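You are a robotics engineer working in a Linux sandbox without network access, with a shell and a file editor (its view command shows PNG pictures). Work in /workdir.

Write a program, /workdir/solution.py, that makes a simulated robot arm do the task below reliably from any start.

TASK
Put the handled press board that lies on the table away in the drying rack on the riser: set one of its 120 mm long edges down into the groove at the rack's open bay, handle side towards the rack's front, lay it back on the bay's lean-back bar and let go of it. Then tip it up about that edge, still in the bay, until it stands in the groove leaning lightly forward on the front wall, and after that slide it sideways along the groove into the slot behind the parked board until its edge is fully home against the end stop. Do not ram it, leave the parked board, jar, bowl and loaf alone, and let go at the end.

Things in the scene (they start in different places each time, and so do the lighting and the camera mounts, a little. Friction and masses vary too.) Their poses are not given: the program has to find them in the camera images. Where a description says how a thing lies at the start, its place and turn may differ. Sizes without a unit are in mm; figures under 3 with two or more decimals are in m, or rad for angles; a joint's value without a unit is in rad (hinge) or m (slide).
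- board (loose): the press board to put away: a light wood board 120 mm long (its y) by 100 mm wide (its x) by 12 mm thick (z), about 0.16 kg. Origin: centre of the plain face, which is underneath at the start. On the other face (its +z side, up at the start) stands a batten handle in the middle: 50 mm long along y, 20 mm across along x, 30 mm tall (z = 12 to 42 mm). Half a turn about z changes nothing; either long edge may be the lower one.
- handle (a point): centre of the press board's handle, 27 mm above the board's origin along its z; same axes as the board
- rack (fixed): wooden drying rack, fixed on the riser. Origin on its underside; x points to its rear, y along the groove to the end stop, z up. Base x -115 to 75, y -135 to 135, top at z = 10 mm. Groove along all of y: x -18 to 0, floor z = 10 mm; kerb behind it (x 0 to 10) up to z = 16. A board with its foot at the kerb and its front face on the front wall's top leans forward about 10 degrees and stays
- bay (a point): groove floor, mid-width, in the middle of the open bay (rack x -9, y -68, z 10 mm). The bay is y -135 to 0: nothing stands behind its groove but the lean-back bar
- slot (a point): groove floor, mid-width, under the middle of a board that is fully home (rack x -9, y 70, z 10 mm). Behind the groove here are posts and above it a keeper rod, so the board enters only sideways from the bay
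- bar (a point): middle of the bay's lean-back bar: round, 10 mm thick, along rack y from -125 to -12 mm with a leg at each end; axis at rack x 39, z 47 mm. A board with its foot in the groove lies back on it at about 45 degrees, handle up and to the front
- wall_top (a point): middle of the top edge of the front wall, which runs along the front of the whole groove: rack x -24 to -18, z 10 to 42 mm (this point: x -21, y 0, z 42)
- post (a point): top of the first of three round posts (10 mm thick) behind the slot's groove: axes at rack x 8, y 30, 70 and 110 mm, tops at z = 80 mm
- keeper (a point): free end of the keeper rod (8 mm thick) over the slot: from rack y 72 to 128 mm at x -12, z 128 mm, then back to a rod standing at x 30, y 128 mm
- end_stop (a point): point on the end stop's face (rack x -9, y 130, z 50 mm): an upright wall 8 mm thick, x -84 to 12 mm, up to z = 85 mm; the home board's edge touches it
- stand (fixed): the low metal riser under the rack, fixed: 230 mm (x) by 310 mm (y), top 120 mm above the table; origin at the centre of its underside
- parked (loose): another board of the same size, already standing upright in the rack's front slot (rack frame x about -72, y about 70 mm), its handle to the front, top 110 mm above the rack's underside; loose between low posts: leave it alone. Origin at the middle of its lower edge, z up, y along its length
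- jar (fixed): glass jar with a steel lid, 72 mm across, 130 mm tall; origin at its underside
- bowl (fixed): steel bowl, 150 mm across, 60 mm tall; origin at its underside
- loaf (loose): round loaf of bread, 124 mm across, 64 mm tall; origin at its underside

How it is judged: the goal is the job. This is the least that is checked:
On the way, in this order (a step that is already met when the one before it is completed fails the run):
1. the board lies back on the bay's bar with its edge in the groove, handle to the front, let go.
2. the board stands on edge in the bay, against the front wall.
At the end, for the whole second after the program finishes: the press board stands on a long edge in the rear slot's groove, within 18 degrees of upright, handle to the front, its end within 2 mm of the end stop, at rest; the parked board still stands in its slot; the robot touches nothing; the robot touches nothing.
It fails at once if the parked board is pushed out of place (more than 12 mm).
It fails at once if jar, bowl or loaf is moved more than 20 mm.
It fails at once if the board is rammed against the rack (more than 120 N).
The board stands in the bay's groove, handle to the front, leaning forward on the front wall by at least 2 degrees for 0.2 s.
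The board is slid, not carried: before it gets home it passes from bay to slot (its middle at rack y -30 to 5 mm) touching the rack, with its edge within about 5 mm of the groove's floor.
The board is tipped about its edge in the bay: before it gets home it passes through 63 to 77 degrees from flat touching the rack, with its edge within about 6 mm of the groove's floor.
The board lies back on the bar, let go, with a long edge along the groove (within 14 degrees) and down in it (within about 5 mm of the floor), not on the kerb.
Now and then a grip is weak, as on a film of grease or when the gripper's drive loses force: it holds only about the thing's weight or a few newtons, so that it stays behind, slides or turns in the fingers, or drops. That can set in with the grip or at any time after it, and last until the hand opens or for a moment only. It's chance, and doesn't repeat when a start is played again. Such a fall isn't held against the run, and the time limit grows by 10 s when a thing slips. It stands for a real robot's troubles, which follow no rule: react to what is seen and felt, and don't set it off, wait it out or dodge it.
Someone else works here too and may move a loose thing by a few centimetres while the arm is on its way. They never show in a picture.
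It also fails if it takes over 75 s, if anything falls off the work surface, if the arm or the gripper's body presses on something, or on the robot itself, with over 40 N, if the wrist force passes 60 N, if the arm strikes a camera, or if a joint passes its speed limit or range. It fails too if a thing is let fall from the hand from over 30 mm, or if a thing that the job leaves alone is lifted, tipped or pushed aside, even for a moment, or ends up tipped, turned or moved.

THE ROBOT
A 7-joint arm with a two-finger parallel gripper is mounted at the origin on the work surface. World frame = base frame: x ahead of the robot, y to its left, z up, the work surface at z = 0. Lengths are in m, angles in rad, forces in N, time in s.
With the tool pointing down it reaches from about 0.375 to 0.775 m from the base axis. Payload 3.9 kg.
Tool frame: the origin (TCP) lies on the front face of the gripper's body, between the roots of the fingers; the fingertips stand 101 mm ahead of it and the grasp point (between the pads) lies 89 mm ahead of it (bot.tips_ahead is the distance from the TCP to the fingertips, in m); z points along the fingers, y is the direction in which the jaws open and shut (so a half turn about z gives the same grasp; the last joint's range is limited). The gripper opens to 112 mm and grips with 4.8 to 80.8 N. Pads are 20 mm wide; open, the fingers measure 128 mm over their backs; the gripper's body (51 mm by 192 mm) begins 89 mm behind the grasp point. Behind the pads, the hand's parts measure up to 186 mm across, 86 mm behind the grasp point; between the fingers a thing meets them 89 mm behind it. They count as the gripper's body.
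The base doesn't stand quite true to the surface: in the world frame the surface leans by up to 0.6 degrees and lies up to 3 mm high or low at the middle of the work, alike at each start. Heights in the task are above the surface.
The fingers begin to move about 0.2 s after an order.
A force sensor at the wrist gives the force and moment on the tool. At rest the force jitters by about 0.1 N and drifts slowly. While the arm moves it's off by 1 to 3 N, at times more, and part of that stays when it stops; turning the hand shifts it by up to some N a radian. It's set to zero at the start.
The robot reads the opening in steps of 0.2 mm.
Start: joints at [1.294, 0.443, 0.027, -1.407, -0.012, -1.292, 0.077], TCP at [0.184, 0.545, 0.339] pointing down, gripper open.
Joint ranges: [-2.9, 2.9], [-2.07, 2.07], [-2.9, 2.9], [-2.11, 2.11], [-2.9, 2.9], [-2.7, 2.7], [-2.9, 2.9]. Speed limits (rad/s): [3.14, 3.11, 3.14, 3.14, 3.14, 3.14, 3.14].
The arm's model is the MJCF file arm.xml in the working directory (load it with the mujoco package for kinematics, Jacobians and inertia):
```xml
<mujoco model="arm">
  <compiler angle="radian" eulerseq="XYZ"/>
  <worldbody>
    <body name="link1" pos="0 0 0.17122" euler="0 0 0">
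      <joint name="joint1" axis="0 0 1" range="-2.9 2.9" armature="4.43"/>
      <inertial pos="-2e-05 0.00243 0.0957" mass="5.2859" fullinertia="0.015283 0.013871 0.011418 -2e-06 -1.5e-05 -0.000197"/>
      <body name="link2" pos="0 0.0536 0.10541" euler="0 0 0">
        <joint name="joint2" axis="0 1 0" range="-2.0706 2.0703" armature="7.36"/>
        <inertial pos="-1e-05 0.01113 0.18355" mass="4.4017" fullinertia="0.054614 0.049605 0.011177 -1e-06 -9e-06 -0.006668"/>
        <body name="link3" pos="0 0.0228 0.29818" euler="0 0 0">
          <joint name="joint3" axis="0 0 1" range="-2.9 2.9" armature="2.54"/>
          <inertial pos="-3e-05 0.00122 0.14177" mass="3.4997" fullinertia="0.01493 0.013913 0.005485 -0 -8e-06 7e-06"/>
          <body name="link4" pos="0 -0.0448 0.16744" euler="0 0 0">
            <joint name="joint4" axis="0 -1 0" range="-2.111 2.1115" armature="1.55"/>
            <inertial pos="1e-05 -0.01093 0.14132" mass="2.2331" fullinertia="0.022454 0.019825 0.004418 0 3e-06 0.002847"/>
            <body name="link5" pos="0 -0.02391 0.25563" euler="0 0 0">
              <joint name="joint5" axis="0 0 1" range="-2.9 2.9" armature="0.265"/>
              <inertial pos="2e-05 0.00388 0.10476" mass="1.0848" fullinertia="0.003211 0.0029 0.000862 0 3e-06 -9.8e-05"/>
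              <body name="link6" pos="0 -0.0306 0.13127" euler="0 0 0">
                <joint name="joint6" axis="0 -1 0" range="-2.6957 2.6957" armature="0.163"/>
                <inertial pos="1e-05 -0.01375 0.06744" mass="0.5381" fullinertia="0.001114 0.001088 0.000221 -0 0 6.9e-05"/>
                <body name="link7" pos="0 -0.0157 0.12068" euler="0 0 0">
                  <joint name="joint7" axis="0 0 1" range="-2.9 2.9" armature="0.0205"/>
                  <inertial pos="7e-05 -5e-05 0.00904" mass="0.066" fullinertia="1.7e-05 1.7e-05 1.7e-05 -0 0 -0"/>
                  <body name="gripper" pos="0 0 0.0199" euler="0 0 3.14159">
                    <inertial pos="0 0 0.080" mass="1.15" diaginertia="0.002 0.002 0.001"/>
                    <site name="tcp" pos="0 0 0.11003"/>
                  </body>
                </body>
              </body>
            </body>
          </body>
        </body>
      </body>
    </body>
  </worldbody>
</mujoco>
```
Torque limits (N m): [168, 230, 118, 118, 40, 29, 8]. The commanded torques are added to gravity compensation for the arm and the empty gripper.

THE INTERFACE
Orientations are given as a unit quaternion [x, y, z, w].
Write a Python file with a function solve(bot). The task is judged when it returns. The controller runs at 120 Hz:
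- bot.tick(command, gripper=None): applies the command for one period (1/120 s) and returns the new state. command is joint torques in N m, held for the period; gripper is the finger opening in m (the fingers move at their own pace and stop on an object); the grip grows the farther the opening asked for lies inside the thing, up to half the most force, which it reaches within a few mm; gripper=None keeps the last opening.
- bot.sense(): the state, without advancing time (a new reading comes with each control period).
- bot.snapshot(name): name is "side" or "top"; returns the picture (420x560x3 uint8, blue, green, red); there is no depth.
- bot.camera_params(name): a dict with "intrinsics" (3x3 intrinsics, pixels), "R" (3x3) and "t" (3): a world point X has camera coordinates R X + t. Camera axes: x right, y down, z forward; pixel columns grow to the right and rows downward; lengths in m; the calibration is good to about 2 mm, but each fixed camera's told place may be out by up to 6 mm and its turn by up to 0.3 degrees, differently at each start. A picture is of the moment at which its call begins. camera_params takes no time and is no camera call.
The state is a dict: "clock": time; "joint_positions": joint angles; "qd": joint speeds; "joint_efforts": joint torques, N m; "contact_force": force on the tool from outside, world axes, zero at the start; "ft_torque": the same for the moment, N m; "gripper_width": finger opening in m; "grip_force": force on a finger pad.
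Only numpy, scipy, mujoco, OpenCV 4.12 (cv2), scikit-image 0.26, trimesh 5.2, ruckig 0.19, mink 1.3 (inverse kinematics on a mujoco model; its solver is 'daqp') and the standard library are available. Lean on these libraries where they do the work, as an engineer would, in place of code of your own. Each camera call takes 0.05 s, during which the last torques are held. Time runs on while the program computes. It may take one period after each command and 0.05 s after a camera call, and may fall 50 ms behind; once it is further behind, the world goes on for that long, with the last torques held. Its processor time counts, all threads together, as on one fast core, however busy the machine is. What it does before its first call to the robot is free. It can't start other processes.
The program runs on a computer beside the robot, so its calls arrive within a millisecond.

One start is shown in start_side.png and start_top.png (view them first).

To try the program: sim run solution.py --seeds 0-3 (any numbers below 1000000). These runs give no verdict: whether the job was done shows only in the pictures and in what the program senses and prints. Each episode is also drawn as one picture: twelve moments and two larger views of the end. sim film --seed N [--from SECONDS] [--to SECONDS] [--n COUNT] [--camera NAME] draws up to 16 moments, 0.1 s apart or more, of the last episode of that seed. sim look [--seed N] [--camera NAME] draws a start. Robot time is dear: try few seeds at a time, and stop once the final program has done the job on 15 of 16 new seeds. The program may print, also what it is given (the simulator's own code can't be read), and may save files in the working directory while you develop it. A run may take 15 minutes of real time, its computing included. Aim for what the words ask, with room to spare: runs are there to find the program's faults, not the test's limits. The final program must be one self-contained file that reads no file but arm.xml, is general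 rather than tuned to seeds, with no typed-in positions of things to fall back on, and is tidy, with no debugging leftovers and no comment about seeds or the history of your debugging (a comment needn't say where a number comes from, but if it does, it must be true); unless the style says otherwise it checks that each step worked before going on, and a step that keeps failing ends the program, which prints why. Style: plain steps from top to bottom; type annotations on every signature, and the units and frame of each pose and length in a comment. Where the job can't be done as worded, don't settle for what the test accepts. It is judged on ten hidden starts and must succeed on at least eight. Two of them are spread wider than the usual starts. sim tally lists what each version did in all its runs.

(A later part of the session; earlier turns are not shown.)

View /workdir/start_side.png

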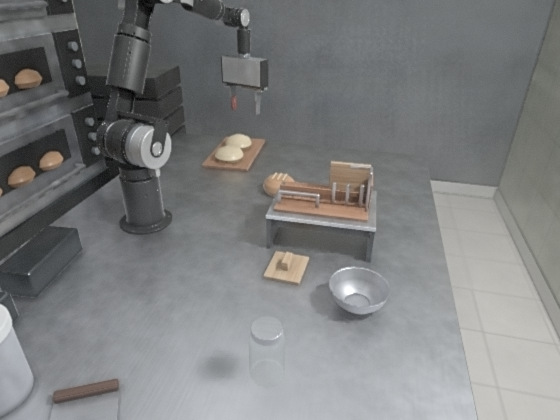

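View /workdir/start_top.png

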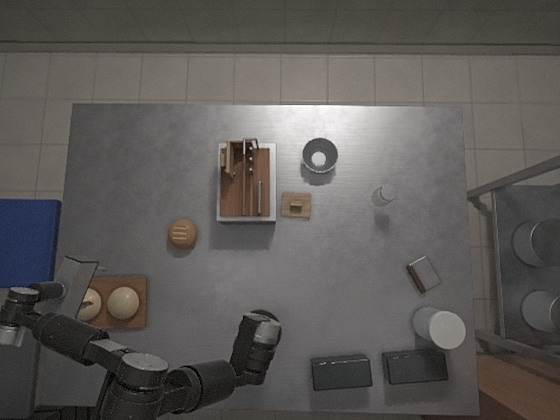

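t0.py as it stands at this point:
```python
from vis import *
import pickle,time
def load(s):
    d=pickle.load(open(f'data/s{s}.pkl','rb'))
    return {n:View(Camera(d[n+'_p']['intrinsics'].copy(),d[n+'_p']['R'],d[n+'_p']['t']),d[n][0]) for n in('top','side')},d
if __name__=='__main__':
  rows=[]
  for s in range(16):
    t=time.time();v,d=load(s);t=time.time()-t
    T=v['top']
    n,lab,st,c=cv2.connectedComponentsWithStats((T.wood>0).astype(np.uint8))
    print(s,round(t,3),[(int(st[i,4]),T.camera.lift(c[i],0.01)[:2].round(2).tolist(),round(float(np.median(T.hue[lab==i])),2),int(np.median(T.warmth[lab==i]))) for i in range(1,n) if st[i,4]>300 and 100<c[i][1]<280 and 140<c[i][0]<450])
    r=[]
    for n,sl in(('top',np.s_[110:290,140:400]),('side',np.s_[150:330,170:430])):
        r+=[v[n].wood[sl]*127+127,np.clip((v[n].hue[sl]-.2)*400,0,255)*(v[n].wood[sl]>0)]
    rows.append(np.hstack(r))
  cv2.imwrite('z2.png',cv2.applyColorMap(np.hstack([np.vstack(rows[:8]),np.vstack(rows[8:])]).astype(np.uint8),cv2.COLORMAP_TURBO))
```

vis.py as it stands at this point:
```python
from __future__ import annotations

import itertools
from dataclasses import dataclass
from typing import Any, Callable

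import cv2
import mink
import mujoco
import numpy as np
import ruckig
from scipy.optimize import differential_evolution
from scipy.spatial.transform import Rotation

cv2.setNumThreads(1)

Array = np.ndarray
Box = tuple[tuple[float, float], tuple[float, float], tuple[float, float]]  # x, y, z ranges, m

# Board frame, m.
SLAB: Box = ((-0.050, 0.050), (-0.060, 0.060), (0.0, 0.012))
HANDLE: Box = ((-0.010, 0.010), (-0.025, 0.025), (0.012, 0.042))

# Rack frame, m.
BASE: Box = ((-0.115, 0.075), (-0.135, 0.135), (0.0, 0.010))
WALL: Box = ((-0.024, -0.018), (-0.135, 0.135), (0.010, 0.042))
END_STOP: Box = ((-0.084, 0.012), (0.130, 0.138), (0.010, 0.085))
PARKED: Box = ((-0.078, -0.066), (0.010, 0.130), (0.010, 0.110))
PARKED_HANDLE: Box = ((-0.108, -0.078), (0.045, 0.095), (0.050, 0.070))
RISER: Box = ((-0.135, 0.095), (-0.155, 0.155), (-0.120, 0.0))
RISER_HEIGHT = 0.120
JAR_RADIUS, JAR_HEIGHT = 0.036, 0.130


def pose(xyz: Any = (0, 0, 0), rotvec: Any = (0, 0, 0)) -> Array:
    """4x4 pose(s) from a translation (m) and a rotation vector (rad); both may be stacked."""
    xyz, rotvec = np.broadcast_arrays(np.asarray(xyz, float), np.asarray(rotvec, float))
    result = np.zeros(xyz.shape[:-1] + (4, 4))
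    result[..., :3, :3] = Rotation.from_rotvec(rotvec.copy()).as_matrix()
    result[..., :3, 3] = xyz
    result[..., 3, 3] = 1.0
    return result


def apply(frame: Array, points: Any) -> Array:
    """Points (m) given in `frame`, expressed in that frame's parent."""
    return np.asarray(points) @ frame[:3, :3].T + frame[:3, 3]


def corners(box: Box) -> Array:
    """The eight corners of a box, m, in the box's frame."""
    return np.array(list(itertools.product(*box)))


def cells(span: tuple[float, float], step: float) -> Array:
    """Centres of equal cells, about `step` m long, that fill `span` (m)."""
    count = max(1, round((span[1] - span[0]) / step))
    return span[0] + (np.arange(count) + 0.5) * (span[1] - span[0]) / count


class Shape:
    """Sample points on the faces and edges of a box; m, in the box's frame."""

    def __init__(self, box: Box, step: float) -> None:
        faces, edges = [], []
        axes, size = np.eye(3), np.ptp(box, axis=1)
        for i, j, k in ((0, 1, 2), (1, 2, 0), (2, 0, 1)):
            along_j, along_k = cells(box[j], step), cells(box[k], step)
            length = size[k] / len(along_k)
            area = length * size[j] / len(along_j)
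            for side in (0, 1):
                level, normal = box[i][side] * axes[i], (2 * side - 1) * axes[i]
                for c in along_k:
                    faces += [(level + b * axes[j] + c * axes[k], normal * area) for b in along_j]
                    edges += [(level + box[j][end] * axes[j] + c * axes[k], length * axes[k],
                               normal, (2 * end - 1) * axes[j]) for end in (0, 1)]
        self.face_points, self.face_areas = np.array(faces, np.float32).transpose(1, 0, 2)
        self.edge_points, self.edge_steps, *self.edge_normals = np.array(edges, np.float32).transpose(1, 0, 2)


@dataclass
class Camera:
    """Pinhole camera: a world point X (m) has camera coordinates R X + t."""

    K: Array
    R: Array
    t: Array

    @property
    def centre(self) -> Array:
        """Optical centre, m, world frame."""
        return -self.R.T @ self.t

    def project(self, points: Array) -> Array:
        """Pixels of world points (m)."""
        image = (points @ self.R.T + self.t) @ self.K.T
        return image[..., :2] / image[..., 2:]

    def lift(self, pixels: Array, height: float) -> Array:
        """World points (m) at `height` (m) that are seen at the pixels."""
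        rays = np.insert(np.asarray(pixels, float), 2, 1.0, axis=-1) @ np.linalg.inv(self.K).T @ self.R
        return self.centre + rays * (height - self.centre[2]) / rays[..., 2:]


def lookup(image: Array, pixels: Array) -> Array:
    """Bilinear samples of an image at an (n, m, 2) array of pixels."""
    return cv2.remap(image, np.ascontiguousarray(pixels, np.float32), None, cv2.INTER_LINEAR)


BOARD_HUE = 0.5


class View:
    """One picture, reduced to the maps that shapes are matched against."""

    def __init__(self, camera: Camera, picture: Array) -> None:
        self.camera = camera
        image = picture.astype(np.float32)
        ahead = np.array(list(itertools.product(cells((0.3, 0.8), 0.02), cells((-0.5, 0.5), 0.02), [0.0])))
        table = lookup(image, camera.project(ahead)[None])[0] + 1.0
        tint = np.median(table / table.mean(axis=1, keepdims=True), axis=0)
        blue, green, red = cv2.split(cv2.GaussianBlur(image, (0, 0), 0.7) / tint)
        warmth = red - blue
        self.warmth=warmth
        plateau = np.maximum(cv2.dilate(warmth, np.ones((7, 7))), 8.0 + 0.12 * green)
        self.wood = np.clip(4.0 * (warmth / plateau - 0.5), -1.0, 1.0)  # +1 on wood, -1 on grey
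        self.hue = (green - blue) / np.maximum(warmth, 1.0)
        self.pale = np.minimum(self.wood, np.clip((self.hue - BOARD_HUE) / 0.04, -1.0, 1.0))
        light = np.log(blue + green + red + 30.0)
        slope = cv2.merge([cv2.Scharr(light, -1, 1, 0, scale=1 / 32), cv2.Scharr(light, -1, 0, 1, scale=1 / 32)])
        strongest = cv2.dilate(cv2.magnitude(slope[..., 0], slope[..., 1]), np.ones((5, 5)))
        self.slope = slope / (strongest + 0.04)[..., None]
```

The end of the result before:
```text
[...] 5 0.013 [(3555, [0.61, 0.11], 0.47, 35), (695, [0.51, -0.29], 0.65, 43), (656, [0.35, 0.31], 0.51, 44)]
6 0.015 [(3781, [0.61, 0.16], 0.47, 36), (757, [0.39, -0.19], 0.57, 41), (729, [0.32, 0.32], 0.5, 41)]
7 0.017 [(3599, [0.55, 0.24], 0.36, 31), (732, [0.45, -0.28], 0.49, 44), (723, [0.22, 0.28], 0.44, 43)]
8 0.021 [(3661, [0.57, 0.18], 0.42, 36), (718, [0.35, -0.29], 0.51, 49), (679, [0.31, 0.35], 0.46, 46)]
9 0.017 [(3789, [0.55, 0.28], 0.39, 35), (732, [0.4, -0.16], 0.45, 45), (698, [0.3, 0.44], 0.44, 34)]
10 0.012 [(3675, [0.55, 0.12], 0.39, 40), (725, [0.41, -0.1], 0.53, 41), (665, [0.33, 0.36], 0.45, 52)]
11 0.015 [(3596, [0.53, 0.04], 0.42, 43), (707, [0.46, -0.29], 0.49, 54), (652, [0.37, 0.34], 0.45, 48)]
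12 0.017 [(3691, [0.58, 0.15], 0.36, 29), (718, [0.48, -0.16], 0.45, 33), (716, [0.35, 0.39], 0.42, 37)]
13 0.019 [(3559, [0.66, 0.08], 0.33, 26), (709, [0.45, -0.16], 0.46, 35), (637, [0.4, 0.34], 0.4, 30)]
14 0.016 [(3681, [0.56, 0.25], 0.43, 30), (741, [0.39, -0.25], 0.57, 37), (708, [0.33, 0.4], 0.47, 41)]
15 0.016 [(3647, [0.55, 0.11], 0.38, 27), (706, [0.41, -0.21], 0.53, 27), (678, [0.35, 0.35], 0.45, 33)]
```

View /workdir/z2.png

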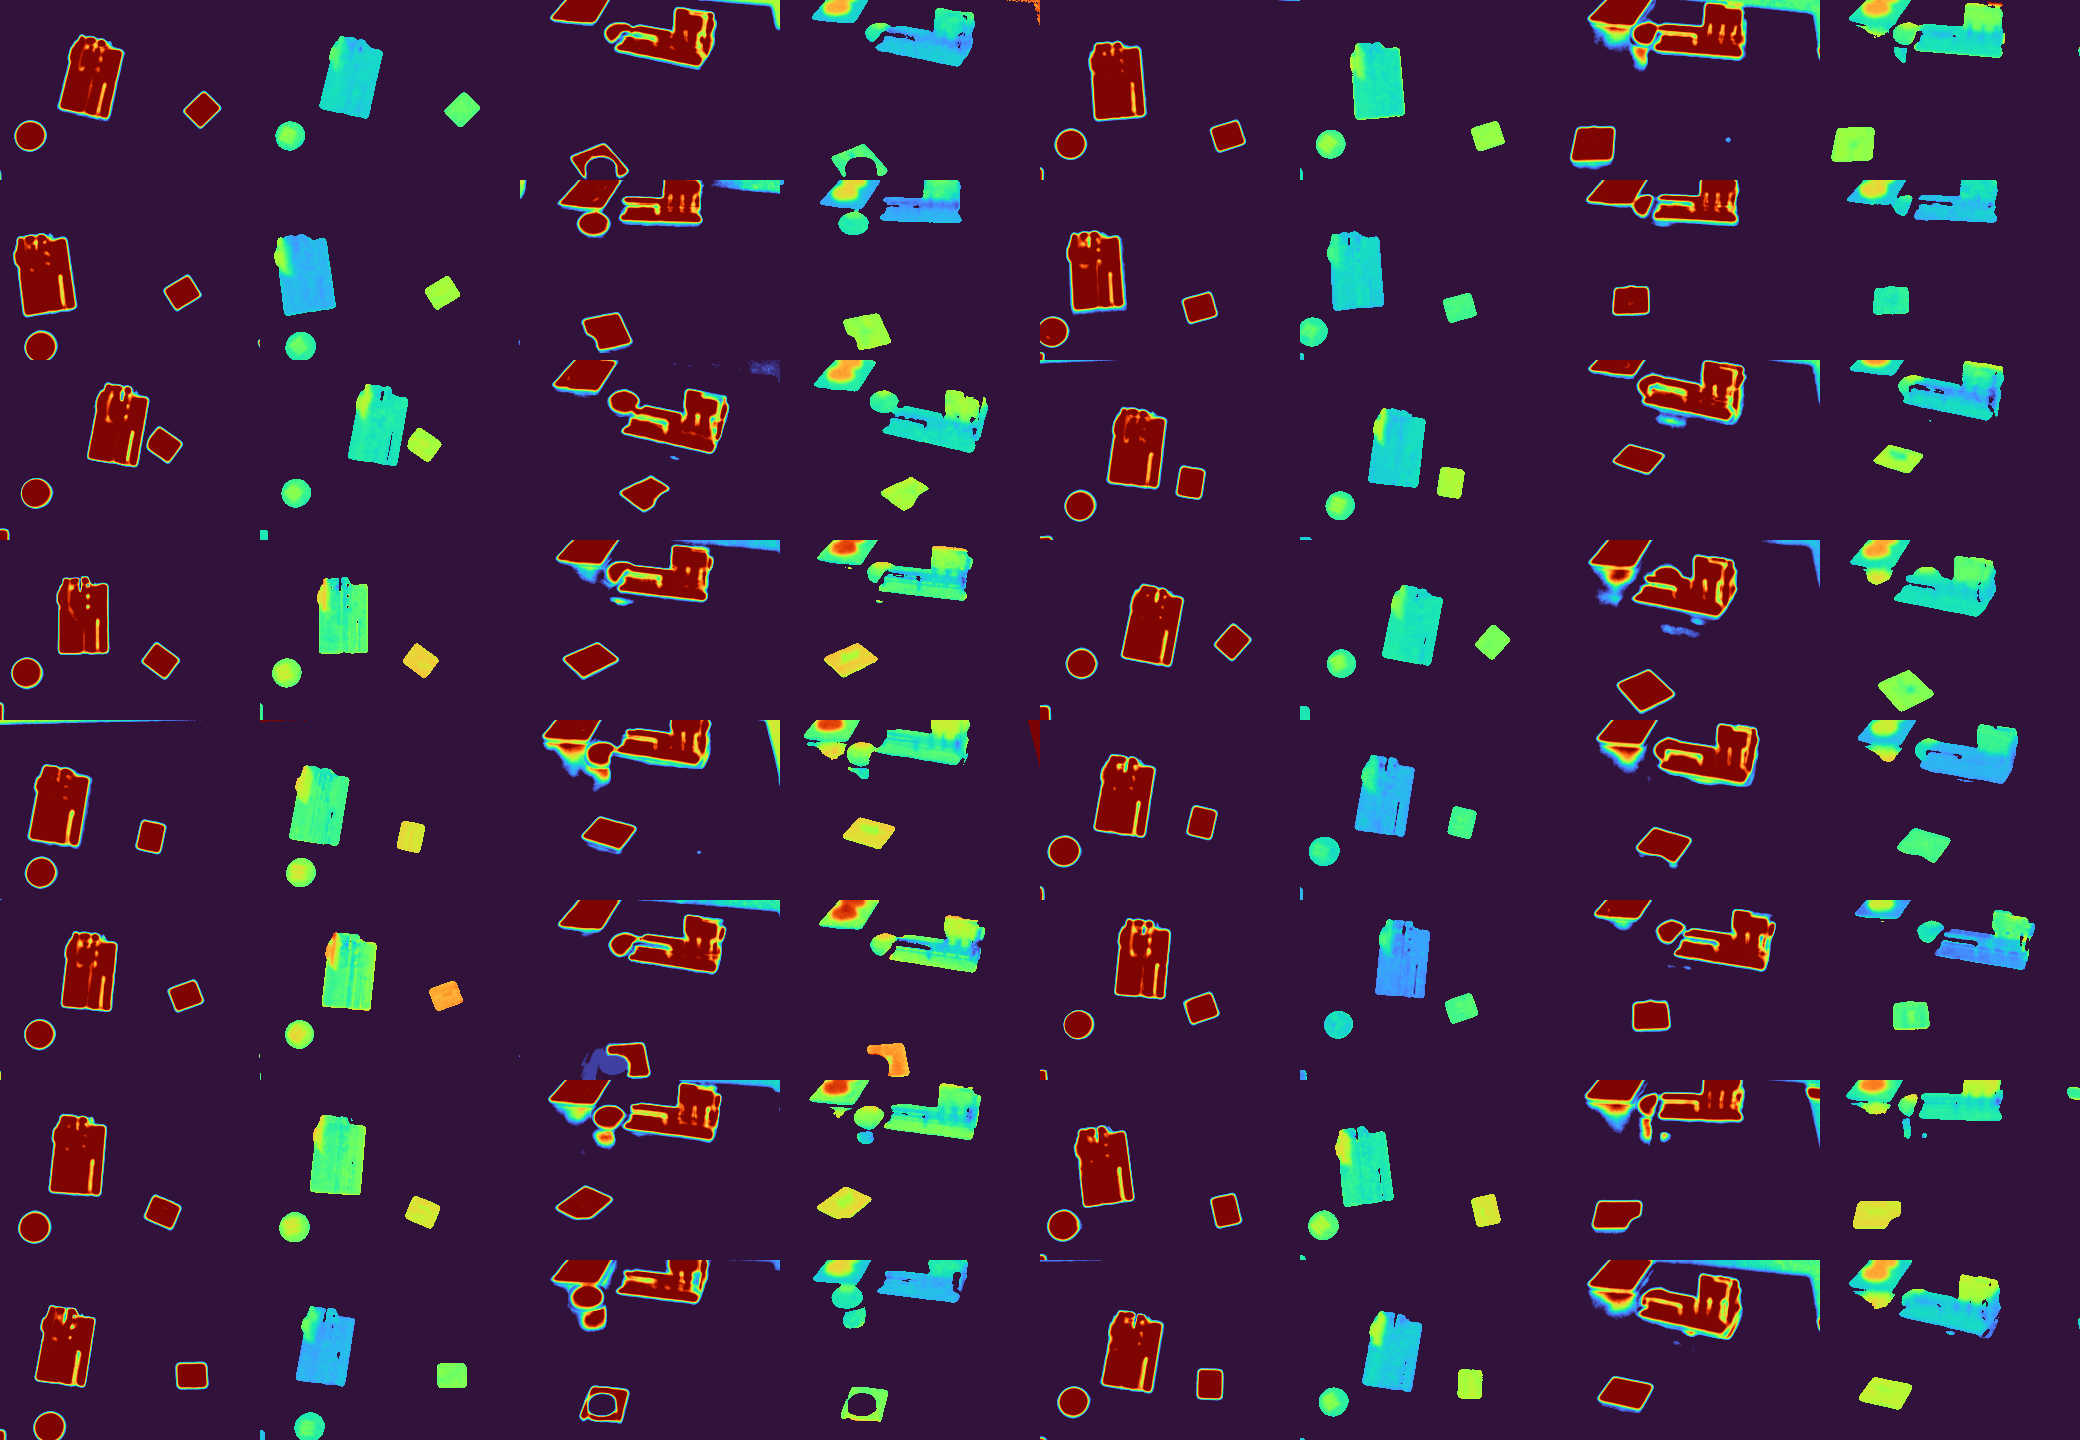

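```bash
cd /workdir; python3 - <<'E'
s=open('vis.py').read()
s=s[:s.index('BOARD_HUE = 0.5')]
s+='''class View:
    """One picture, reduced to the maps that shapes are matched against."""

    def __init__(self, camera: Camera, picture: Array) -> None:
        self.camera = camera
        image = picture.astype(np.float32)
        table = lookup(image, camera.project(floor_grid(0.02))[None])[0] + 1.0
        tint = np.median(table / table.mean(axis=1, keepdims=True), axis=0)
        blue, green, red = cv2.split(cv2.GaussianBlur(image, (0, 0), 0.7))
        blue, green, red = blue / tint[0], green / tint[1], red / tint[2]
        warmth = red - blue
        plateau = np.maximum(cv2.dilate(warmth, np.ones((7, 7))), 8.0 + 0.12 * green)
        self.wood = np.clip(4.0 * (warmth / plateau - 0.5), -1.0, 1.0)  # +1 on wood, -1 on grey
        self.hue = (green - blue) / np.maximum(warmth, 1.0)  # higher on the boards than on the rack
        self.light = np.log(blue + green + red + 30.0)
        du, dv = cv2.Scharr(self.light, -1, 1, 0), cv2.Scharr(self.light, -1, 0, 1)
        strongest = cv2.dilate(cv2.magnitude(du, dv), np.ones((5, 5))) + 1.2
        self.slope = cv2.merge([du / strongest, dv / strongest])  # near unit length on a clear edge
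        self.board = self.wood  # +1 on the press board, -1 elsewhere, 0 where it could be hidden

    def hue_at(self, points: Array) -> float:
        """Typical hue of the wood seen at world points (m)."""
        pixels = self.camera.project(points)[None]
        wood = lookup(self.wood, pixels)
        return float(np.median(lookup(self.hue, pixels)[wood >= min(0.5, np.median(wood))]))

    def sight(self, poses: Array, points: Array) -> tuple[Array, Array, Array]:
        """For n poses (world) and m local points (m): pixels, depths (m), local camera centres (m)."""
        camera = self.camera
        matrix = (camera.K @ np.column_stack([camera.R, camera.t]) @ poses).astype(np.float32)
        image = matrix[:, :, :3] @ points.T + matrix[:, :, 3:]
        pixels = np.stack([image[:, 0] / image[:, 2], image[:, 1] / image[:, 2]], axis=-1)
        eyes = np.einsum("nji,nj->ni", poses[:, :3, :3], camera.centre - poses[:, :3, 3])
        return pixels, image[:, 2], eyes.astype(np.float32)

    def cover(self, evidence: Array, shape: Shape, poses: Array, weights: Any = 1.0) -> Array:
        """Sum of an evidence map over the box's silhouette, in pixels, for each pose (world)."""
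        pixels, depths, eyes = self.sight(poses, shape.face_points)
        facing = eyes @ shape.face_areas.T - np.sum(shape.face_points * shape.face_areas, axis=1)
        areas = np.maximum(facing, 0.0) * float(self.camera.K[0, 0]) ** 2 / (depths * depths * depths)
        return np.sum(areas * weights * lookup(evidence, pixels), axis=1)

    def outline(self, shape: Shape, poses: Array) -> Array:
        """Length, in pixels, of picture edges under the box's visible edges, for each pose (world)."""
        pixels, _, eyes = self.sight(poses, shape.edge_points)
        steps = self.sight(poses, shape.edge_points + shape.edge_steps)[0] - pixels
        first, second = (eyes @ normals.T - np.sum(shape.edge_points * normals, axis=1)
                         for normals in shape.edge_normals)
        # The two edges of a face that is seen edge-on coincide and count once.
        visible = np.clip(0.5 + 2.5 * np.maximum(first, second), 0.0, 1.0)
        slope = lookup(self.slope, pixels)
        return np.sum(visible * np.abs(slope[..., 0] * steps[..., 1] - slope[..., 1] * steps[..., 0]), axis=1)


def floor_grid(step: float) -> Array:
    """Points `step` m apart on the work surface ahead of the robot; m, world frame."""
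    x, y = np.meshgrid(cells(WORK_AREA[0], step), cells(WORK_AREA[1], step))
    return np.column_stack([x.ravel(), y.ravel(), np.zeros(x.size)])


def blobs(view: View, evidence: Array, height: float, least_area: float) -> list[tuple[Array, float]]:
    """Centre (m, world, at `height` m) and long-axis turn (rad) of patches over `least_area` m^2."""
    mask = cv2.morphologyEx((evidence > 0.2).astype(np.uint8), cv2.MORPH_OPEN, np.ones((3, 3)))
    found = []
    for contour in cv2.findContours(mask, cv2.RETR_EXTERNAL, cv2.CHAIN_APPROX_SIMPLE)[0]:
        outline = view.camera.lift(contour[:, 0], height)[:, :2].astype(np.float32)
        centre, size, degrees = cv2.minAreaRect(outline)
        inside = all(low < value < high for value, (low, high) in zip(centre, WORK_AREA))
        if inside and cv2.contourArea(outline) > least_area:
            found.append((np.array([*centre, height]), np.radians(degrees + 90 * (size[0] > size[1]))))
    return found


def search(score: Callable[[Array], Array], build: Callable[[Array], Array], reach: Any,
           pause: Callable[[], None], rounds: int = 30, size: int = 48) -> tuple[float, Array]:
    """Best score and pose among `build(offsets)` with offsets (m, rad) within +-`reach`."""
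    def cost(offsets: Array) -> Array:
        pause()
        return -score(build(offsets.T))

    result = differential_evolution(
        cost, [(-r, r) for r in reach], strategy="randtobest1bin", maxiter=rounds, popsize=size // len(reach),
        tol=0.0, mutation=(0.4, 0.9), recombination=0.9, x0=np.zeros(len(reach)), polish=False,
        vectorized=True, updating="deferred", rng=0)
    return -float(result.fun), build(result.x[None])[0]


def shifted(frame: Array) -> Callable[[Array], Array]:
    """Builder of poses near `frame` from local offsets: x, y (m), turn (rad), z (m), tilts (rad)."""
    def build(offsets: Array) -> Array:
        full = np.pad(offsets, ((0, 0), (0, 6 - offsets.shape[1])))
        return frame @ pose(full[:, [0, 1, 3]], full[:, [4, 5, 2]] * [1, 1, 0]) @ pose(rotvec=full[:, 2:3] * [0, 0, 1])
    return build


SLAB_SHAPE, HANDLE_SHAPE = Shape(SLAB, 0.010), Shape(HANDLE, 0.010)
BASE_SHAPE, WALL_SHAPE, STOP_SHAPE = Shape(BASE, 0.018), Shape(WALL, 0.020), Shape(END_STOP, 0.020)
PARKED_SHAPE, PARKED_HANDLE_SHAPE = Shape(PARKED, 0.015), Shape(PARKED_HANDLE, 0.015)
RISER_SHAPE = Shape((*RISER[:2], (0.0, 0.0)), 0.030)


def rack_score(view: View, poses: Array) -> Array:
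    """How well each rack pose (world) explains the picture."""
    wooden = (BASE_SHAPE, WALL_SHAPE, STOP_SHAPE, PARKED_SHAPE, PARKED_HANDLE_SHAPE)
    return (sum(view.cover(view.wood, shape, poses) for shape in wooden)
            + 2.0 * sum(view.outline(shape, poses) for shape in (BASE_SHAPE, WALL_SHAPE, PARKED_SHAPE))
            + view.outline(RISER_SHAPE, poses))


def board_score(views: list[View], poses: Array) -> Array:
    """How well each board pose (world) explains the pictures."""
    total = np.zeros(len(poses))
    for view in views:
        eyes = view.sight(poses, HANDLE_SHAPE.face_points[:1])[2][:, None]
        rays = HANDLE_SHAPE.face_points - eyes
        crossing = np.abs(eyes + rays * (0.006 - eyes[..., 2:]) / (rays[..., 2:] + 1e-9))
        beyond_slab = np.clip(np.maximum(crossing[..., 0] - 0.05, crossing[..., 1] - 0.06) / 0.02, 0.0, 1.0)
        handle_seen = np.clip(1.0 + 2.0 * eyes[:, 0, 2], 0.0, 1.0)
        total += view.cover(view.board, SLAB_SHAPE, poses) + view.cover(view.board, HANDLE_SHAPE, poses, beyond_slab)
        total += 2.0 * (view.outline(SLAB_SHAPE, poses) + handle_seen * view.outline(HANDLE_SHAPE, poses))
    return total


def jar_score(views: list[View], spots: Array) -> Array:
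    """Evidence for the rim of the jar's lid above each spot (m, world)."""
    angles = np.linspace(0.0, 2 * np.pi, 25)
    ring = np.column_stack([JAR_RADIUS * np.cos(angles), JAR_RADIUS * np.sin(angles), np.full(25, JAR_HEIGHT)])
    total = np.ones(len(spots))
    for view in views:
        rim = view.sight(pose(spots), ring.astype(np.float32))[0]
        steps, slope = np.diff(rim, axis=1), lookup(view.slope, (rim[:, 1:] + rim[:, :-1]) / 2)
        across = np.abs(slope[..., 0] * steps[..., 1] - slope[..., 1] * steps[..., 0])
        total *= np.mean(np.sqrt(across / np.hypot(steps[..., 0], steps[..., 1])), axis=1)
    return total
'''
s=s.replace("JAR_RADIUS, JAR_HEIGHT = 0.036, 0.130","JAR_RADIUS, JAR_HEIGHT = 0.036, 0.130\nWORK_AREA = ((0.18, 0.88), (-0.65, 0.60))  # world x and y ranges searched for things, m")
open('vis.py','w').write(s)
E
cat > t1.py <<'E'
from t0 import *
def draw(im,cam,T,boxes,col,f=4):
    for b in boxes:
        c=corners(b);p=(cam.project(apply(T,c))+.5)*f-.5
        for i in range(8):
            for j in range(i):
                if (c[i]!=c[j]).sum()==1: cv2.line(im,tuple((p[i]*16).astype(int)),tuple((p[j]*16).astype(int)),col,1,cv2.LINE_AA,4)
def crop(im,cam,X,r,f=4):
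    u,v=(cam.project(X)*f).astype(int); return cv2.getRectSubPix(im,(2*r,2*r),(float(u),float(v)))
if __name__=='__main__':
  tiles=[];nop=lambda:None
  for s in range(16):
    v,d=load(s);T,S=v['top'],v['side'];t=time.time()
    c=[search(lambda p:rack_score(T,p),shifted(pose(c-[0,0,.01],(0,0,a+k))@pose((.02,0,0))),(.04,.04,.6),nop,25,36) for c,a in blobs(T,T.wood,.13,.03) for k in(0,np.pi)]
    sc,R=max(c,key=lambda x:x[0]);t1=time.time()-t
    s2,R2=search(lambda p:rack_score(S,p),shifted(R),(.03,.025),nop,20,30)
    t=time.time()
    b=[search(lambda p:board_score([T],p),shifted(pose(c-[0,0,.01],(0,0,a))),(.02,.02,1.6),nop) for c,a in blobs(T,T.wood,.01,.006)]
    sb,B=max(b,key=lambda x:x[0]);t2=time.time()-t
    sb2,B2=search(lambda p:board_score([S],p),shifted(B),(.03,.03,.2),nop)
    t=time.time();g=floor_grid(.005);g=g[np.linalg.norm(g-B[:3,3],axis=1)<.4];js=jar_score([T,S],g);J=g[js.argmax()];t3=time.time()-t
    yaw=lambda M:np.degrees(np.arctan2(M[1,0],M[0,0]))
    print(s,np.round([x[0] for x in c]),R[:2,3].round(3),round(yaw(R),1),((R2-R)[:2,3]*1e3).round(1),'|',np.round([x[0] for x in b]),B[:2,3].round(3),((B2-B)[:2,3]*1e3).round(1),round(yaw(B2)-yaw(B),1),apply(np.linalg.inv(R),B[:3,3])[:2].round(3),'|',J[:2].round(3),js.max().round(2),js[np.linalg.norm(g-J,axis=1)>.03].max().round(2),np.linalg.norm(J-B[:3,3]).round(3),np.round([t1,t2,t3],2))
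    row=[]
    for n,Rr,Bb in(('top',R,B),('side',R2,B2)):
        im=cv2.resize(d[n][0],None,fx=4,fy=4,interpolation=cv2.INTER_CUBIC);cam=v[n].camera
        draw(im,cam,Rr,[BASE,WALL,PARKED,END_STOP,(*RISER[:2],(0,0))],(0,255,0));draw(im,cam,Bb,[SLAB,HANDLE],(255,0,0))
        draw(im,cam,pose(J),[((-.036,.036),(-.036,.036),(.13,.13))],(0,0,255))
        row+=[crop(im,cam,apply(Rr,[-.02,0,.02]),230),crop(im,cam,(Bb[:3,3]+J+[0,0,.13])/2,230)]
    tiles.append(np.hstack(row))
  for k in range(4):cv2.imwrite(f'o{k}.png',np.vstack(tiles[4*k:4*k+4]))
E
OMP_NUM_THREADS=1 python3 t1.py
```

View /workdir/o0.png

```text
0 [4652. 4926.] [0.555 0.079] -101.4 [-1.4 -1.8] | [676. 790. 785.] [ 0.463 -0.345] [-2.6 -0.1] -0.3 [ 0.434 -0.007] | [0.447 0.037] 0.31 0.3 0.383 [0.07 0.09 0.04]
1 [4902. 5245.] [0.497 0.234] -79.5 [  2.2 -10.4] | [695. 871. 859.] [ 0.454 -0.273] [ 2.3 -9.4] 1.2 [ 0.491 -0.134] | [0.402 0.102] 0.3 0.29 0.379 [0.07 0.09 0.03]
2 [4404. 4691.] [0.592 0.004] -100.4 [3.  0.6] | [671. 874. 805.] [ 0.556 -0.156] [1.5 5. ] 0.1 [ 0.164 -0.006] | [ 0.662 -0.057] 0.35 0.33 0.145 [0.07 0.09 0.03]
3 [4472. 4727.] [0.541 0.104] -88.0 [ 3.3 -0.7] | [677. 878. 802.] [ 0.39  -0.182] [4.5 6.4] -0.8 [ 0.281 -0.16 ] | [0.438 0.057] 0.33 0.32 0.244 [0.07 0.09 0.02]
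4 [4770. 5140.] [0.55  0.187] -99.7 [-1. -5.] | [661. 810. 811.] [0.605 0.245] [-22.7  35.8] 2.3 [-0.066  0.045] | [0.643 0.122] 0.32 0.31 0.128 [0.07 0.09 0.02]
5 [4392. 4670.] [0.576 0.075] -95.4 [-3.4  8.9] | [646. 871. 770.] [ 0.509 -0.292] [-1.9  4.2] -0.8 [ 0.372 -0.032] | [0.472 0.057] 0.34 0.29 0.352 [0.07 0.09 0.03]
6 [4716. 5053.] [0.573 0.118] -93.0 [5.8 6.1] | [707. 858. 821.] [ 0.387 -0.194] [-1.3 12.6] 1.0 [ 0.321 -0.169] | [0.672 0.073] 0.29 0.29 0.391 [0.07 0.09 0.02]
7 [4599. 4966.] [0.518 0.193] -95.5 [-1.7  6.8] | [710. 910. 835.] [ 0.448 -0.283] [-6.1  7.5] 0.2 [ 0.48  -0.023] | [0.522 0.083] 0.36 0.35 0.373 [0.07 0.09 0.02]
8 [4708. 5010.] [0.544 0.136] -83.8 [-3.6 -4.9] | [656. 821. 808.] [ 0.353 -0.29 ] [-1.5  4.7] -0.5 [ 0.403 -0.236] | [0.447 0.078] 0.26 0.23 0.379 [0.08 0.1  0.02]
9 [4738. 5010.] [0.524 0.223] -83.4 [-13.7   1.2] | [676. 870. 816.] [ 0.405 -0.156] [-11.1   1.3] 0.1 [ 0.363 -0.162] | [0.412 0.062] 0.37 0.33 0.218 [0.06 0.09 0.03]
10 [4549. 4814.] [0.522 0.081] -97.5 [ 1.3 24.6] | [661. 864. 804.] [ 0.406 -0.1  ] [1.4 9.6] -0.6 [ 0.194 -0.092] | [0.628 0.122] 0.32 0.32 0.314 [0.07 0.09 0.02]
11 [4317. 4645.] [0.501 0.015] -100.9 [4.4 8.4] | [626. 850. 818.] [ 0.461 -0.288] [5.7 5. ] 0.2 [0.306 0.018] | [0.397 0.037] 0.32 0.29 0.332 [0.07 0.09 0.03]
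12 [4662. 4957.] [0.547 0.117] -97.6 [-7.5 -5.2] | [688. 819. 840.] [0.568 0.152] [-26.3  33.2] 11.4 [-0.037  0.016] | [0.457 0.213] 0.31 0.3 0.126 [0.07 0.09 0.03]
13 [4254. 4491.] [0.624 0.048] -95.9 [-8.  -3.7] | [622. 785. 763.] [ 0.455 -0.16 ] [-11.4  -2.7] 0.3 [ 0.224 -0.147] | [0.682 0.088] 0.34 0.32 0.336 [0.07 0.09 0.03]
14 [4690. 5072.] [0.54  0.198] -82.0 [ -4.  -14.7] | [687. 838. 830.] [ 0.392 -0.255] [-5.  -6.7] -0.7 [ 0.428 -0.21 ] | [0.447 0.122] 0.34 0.3 0.381 [0.07 0.09 0.02]
15 [4477. 4808.] [0.52  0.074] -100.7 [ 3.6 -3. ] | [655. 839. 806.] [ 0.407 -0.208] [0.4 0.5] 0.4 [ 0.298 -0.059] | [0.412 0.047] 0.32 0.29 0.256 [0.07 0.09 0.02]
```

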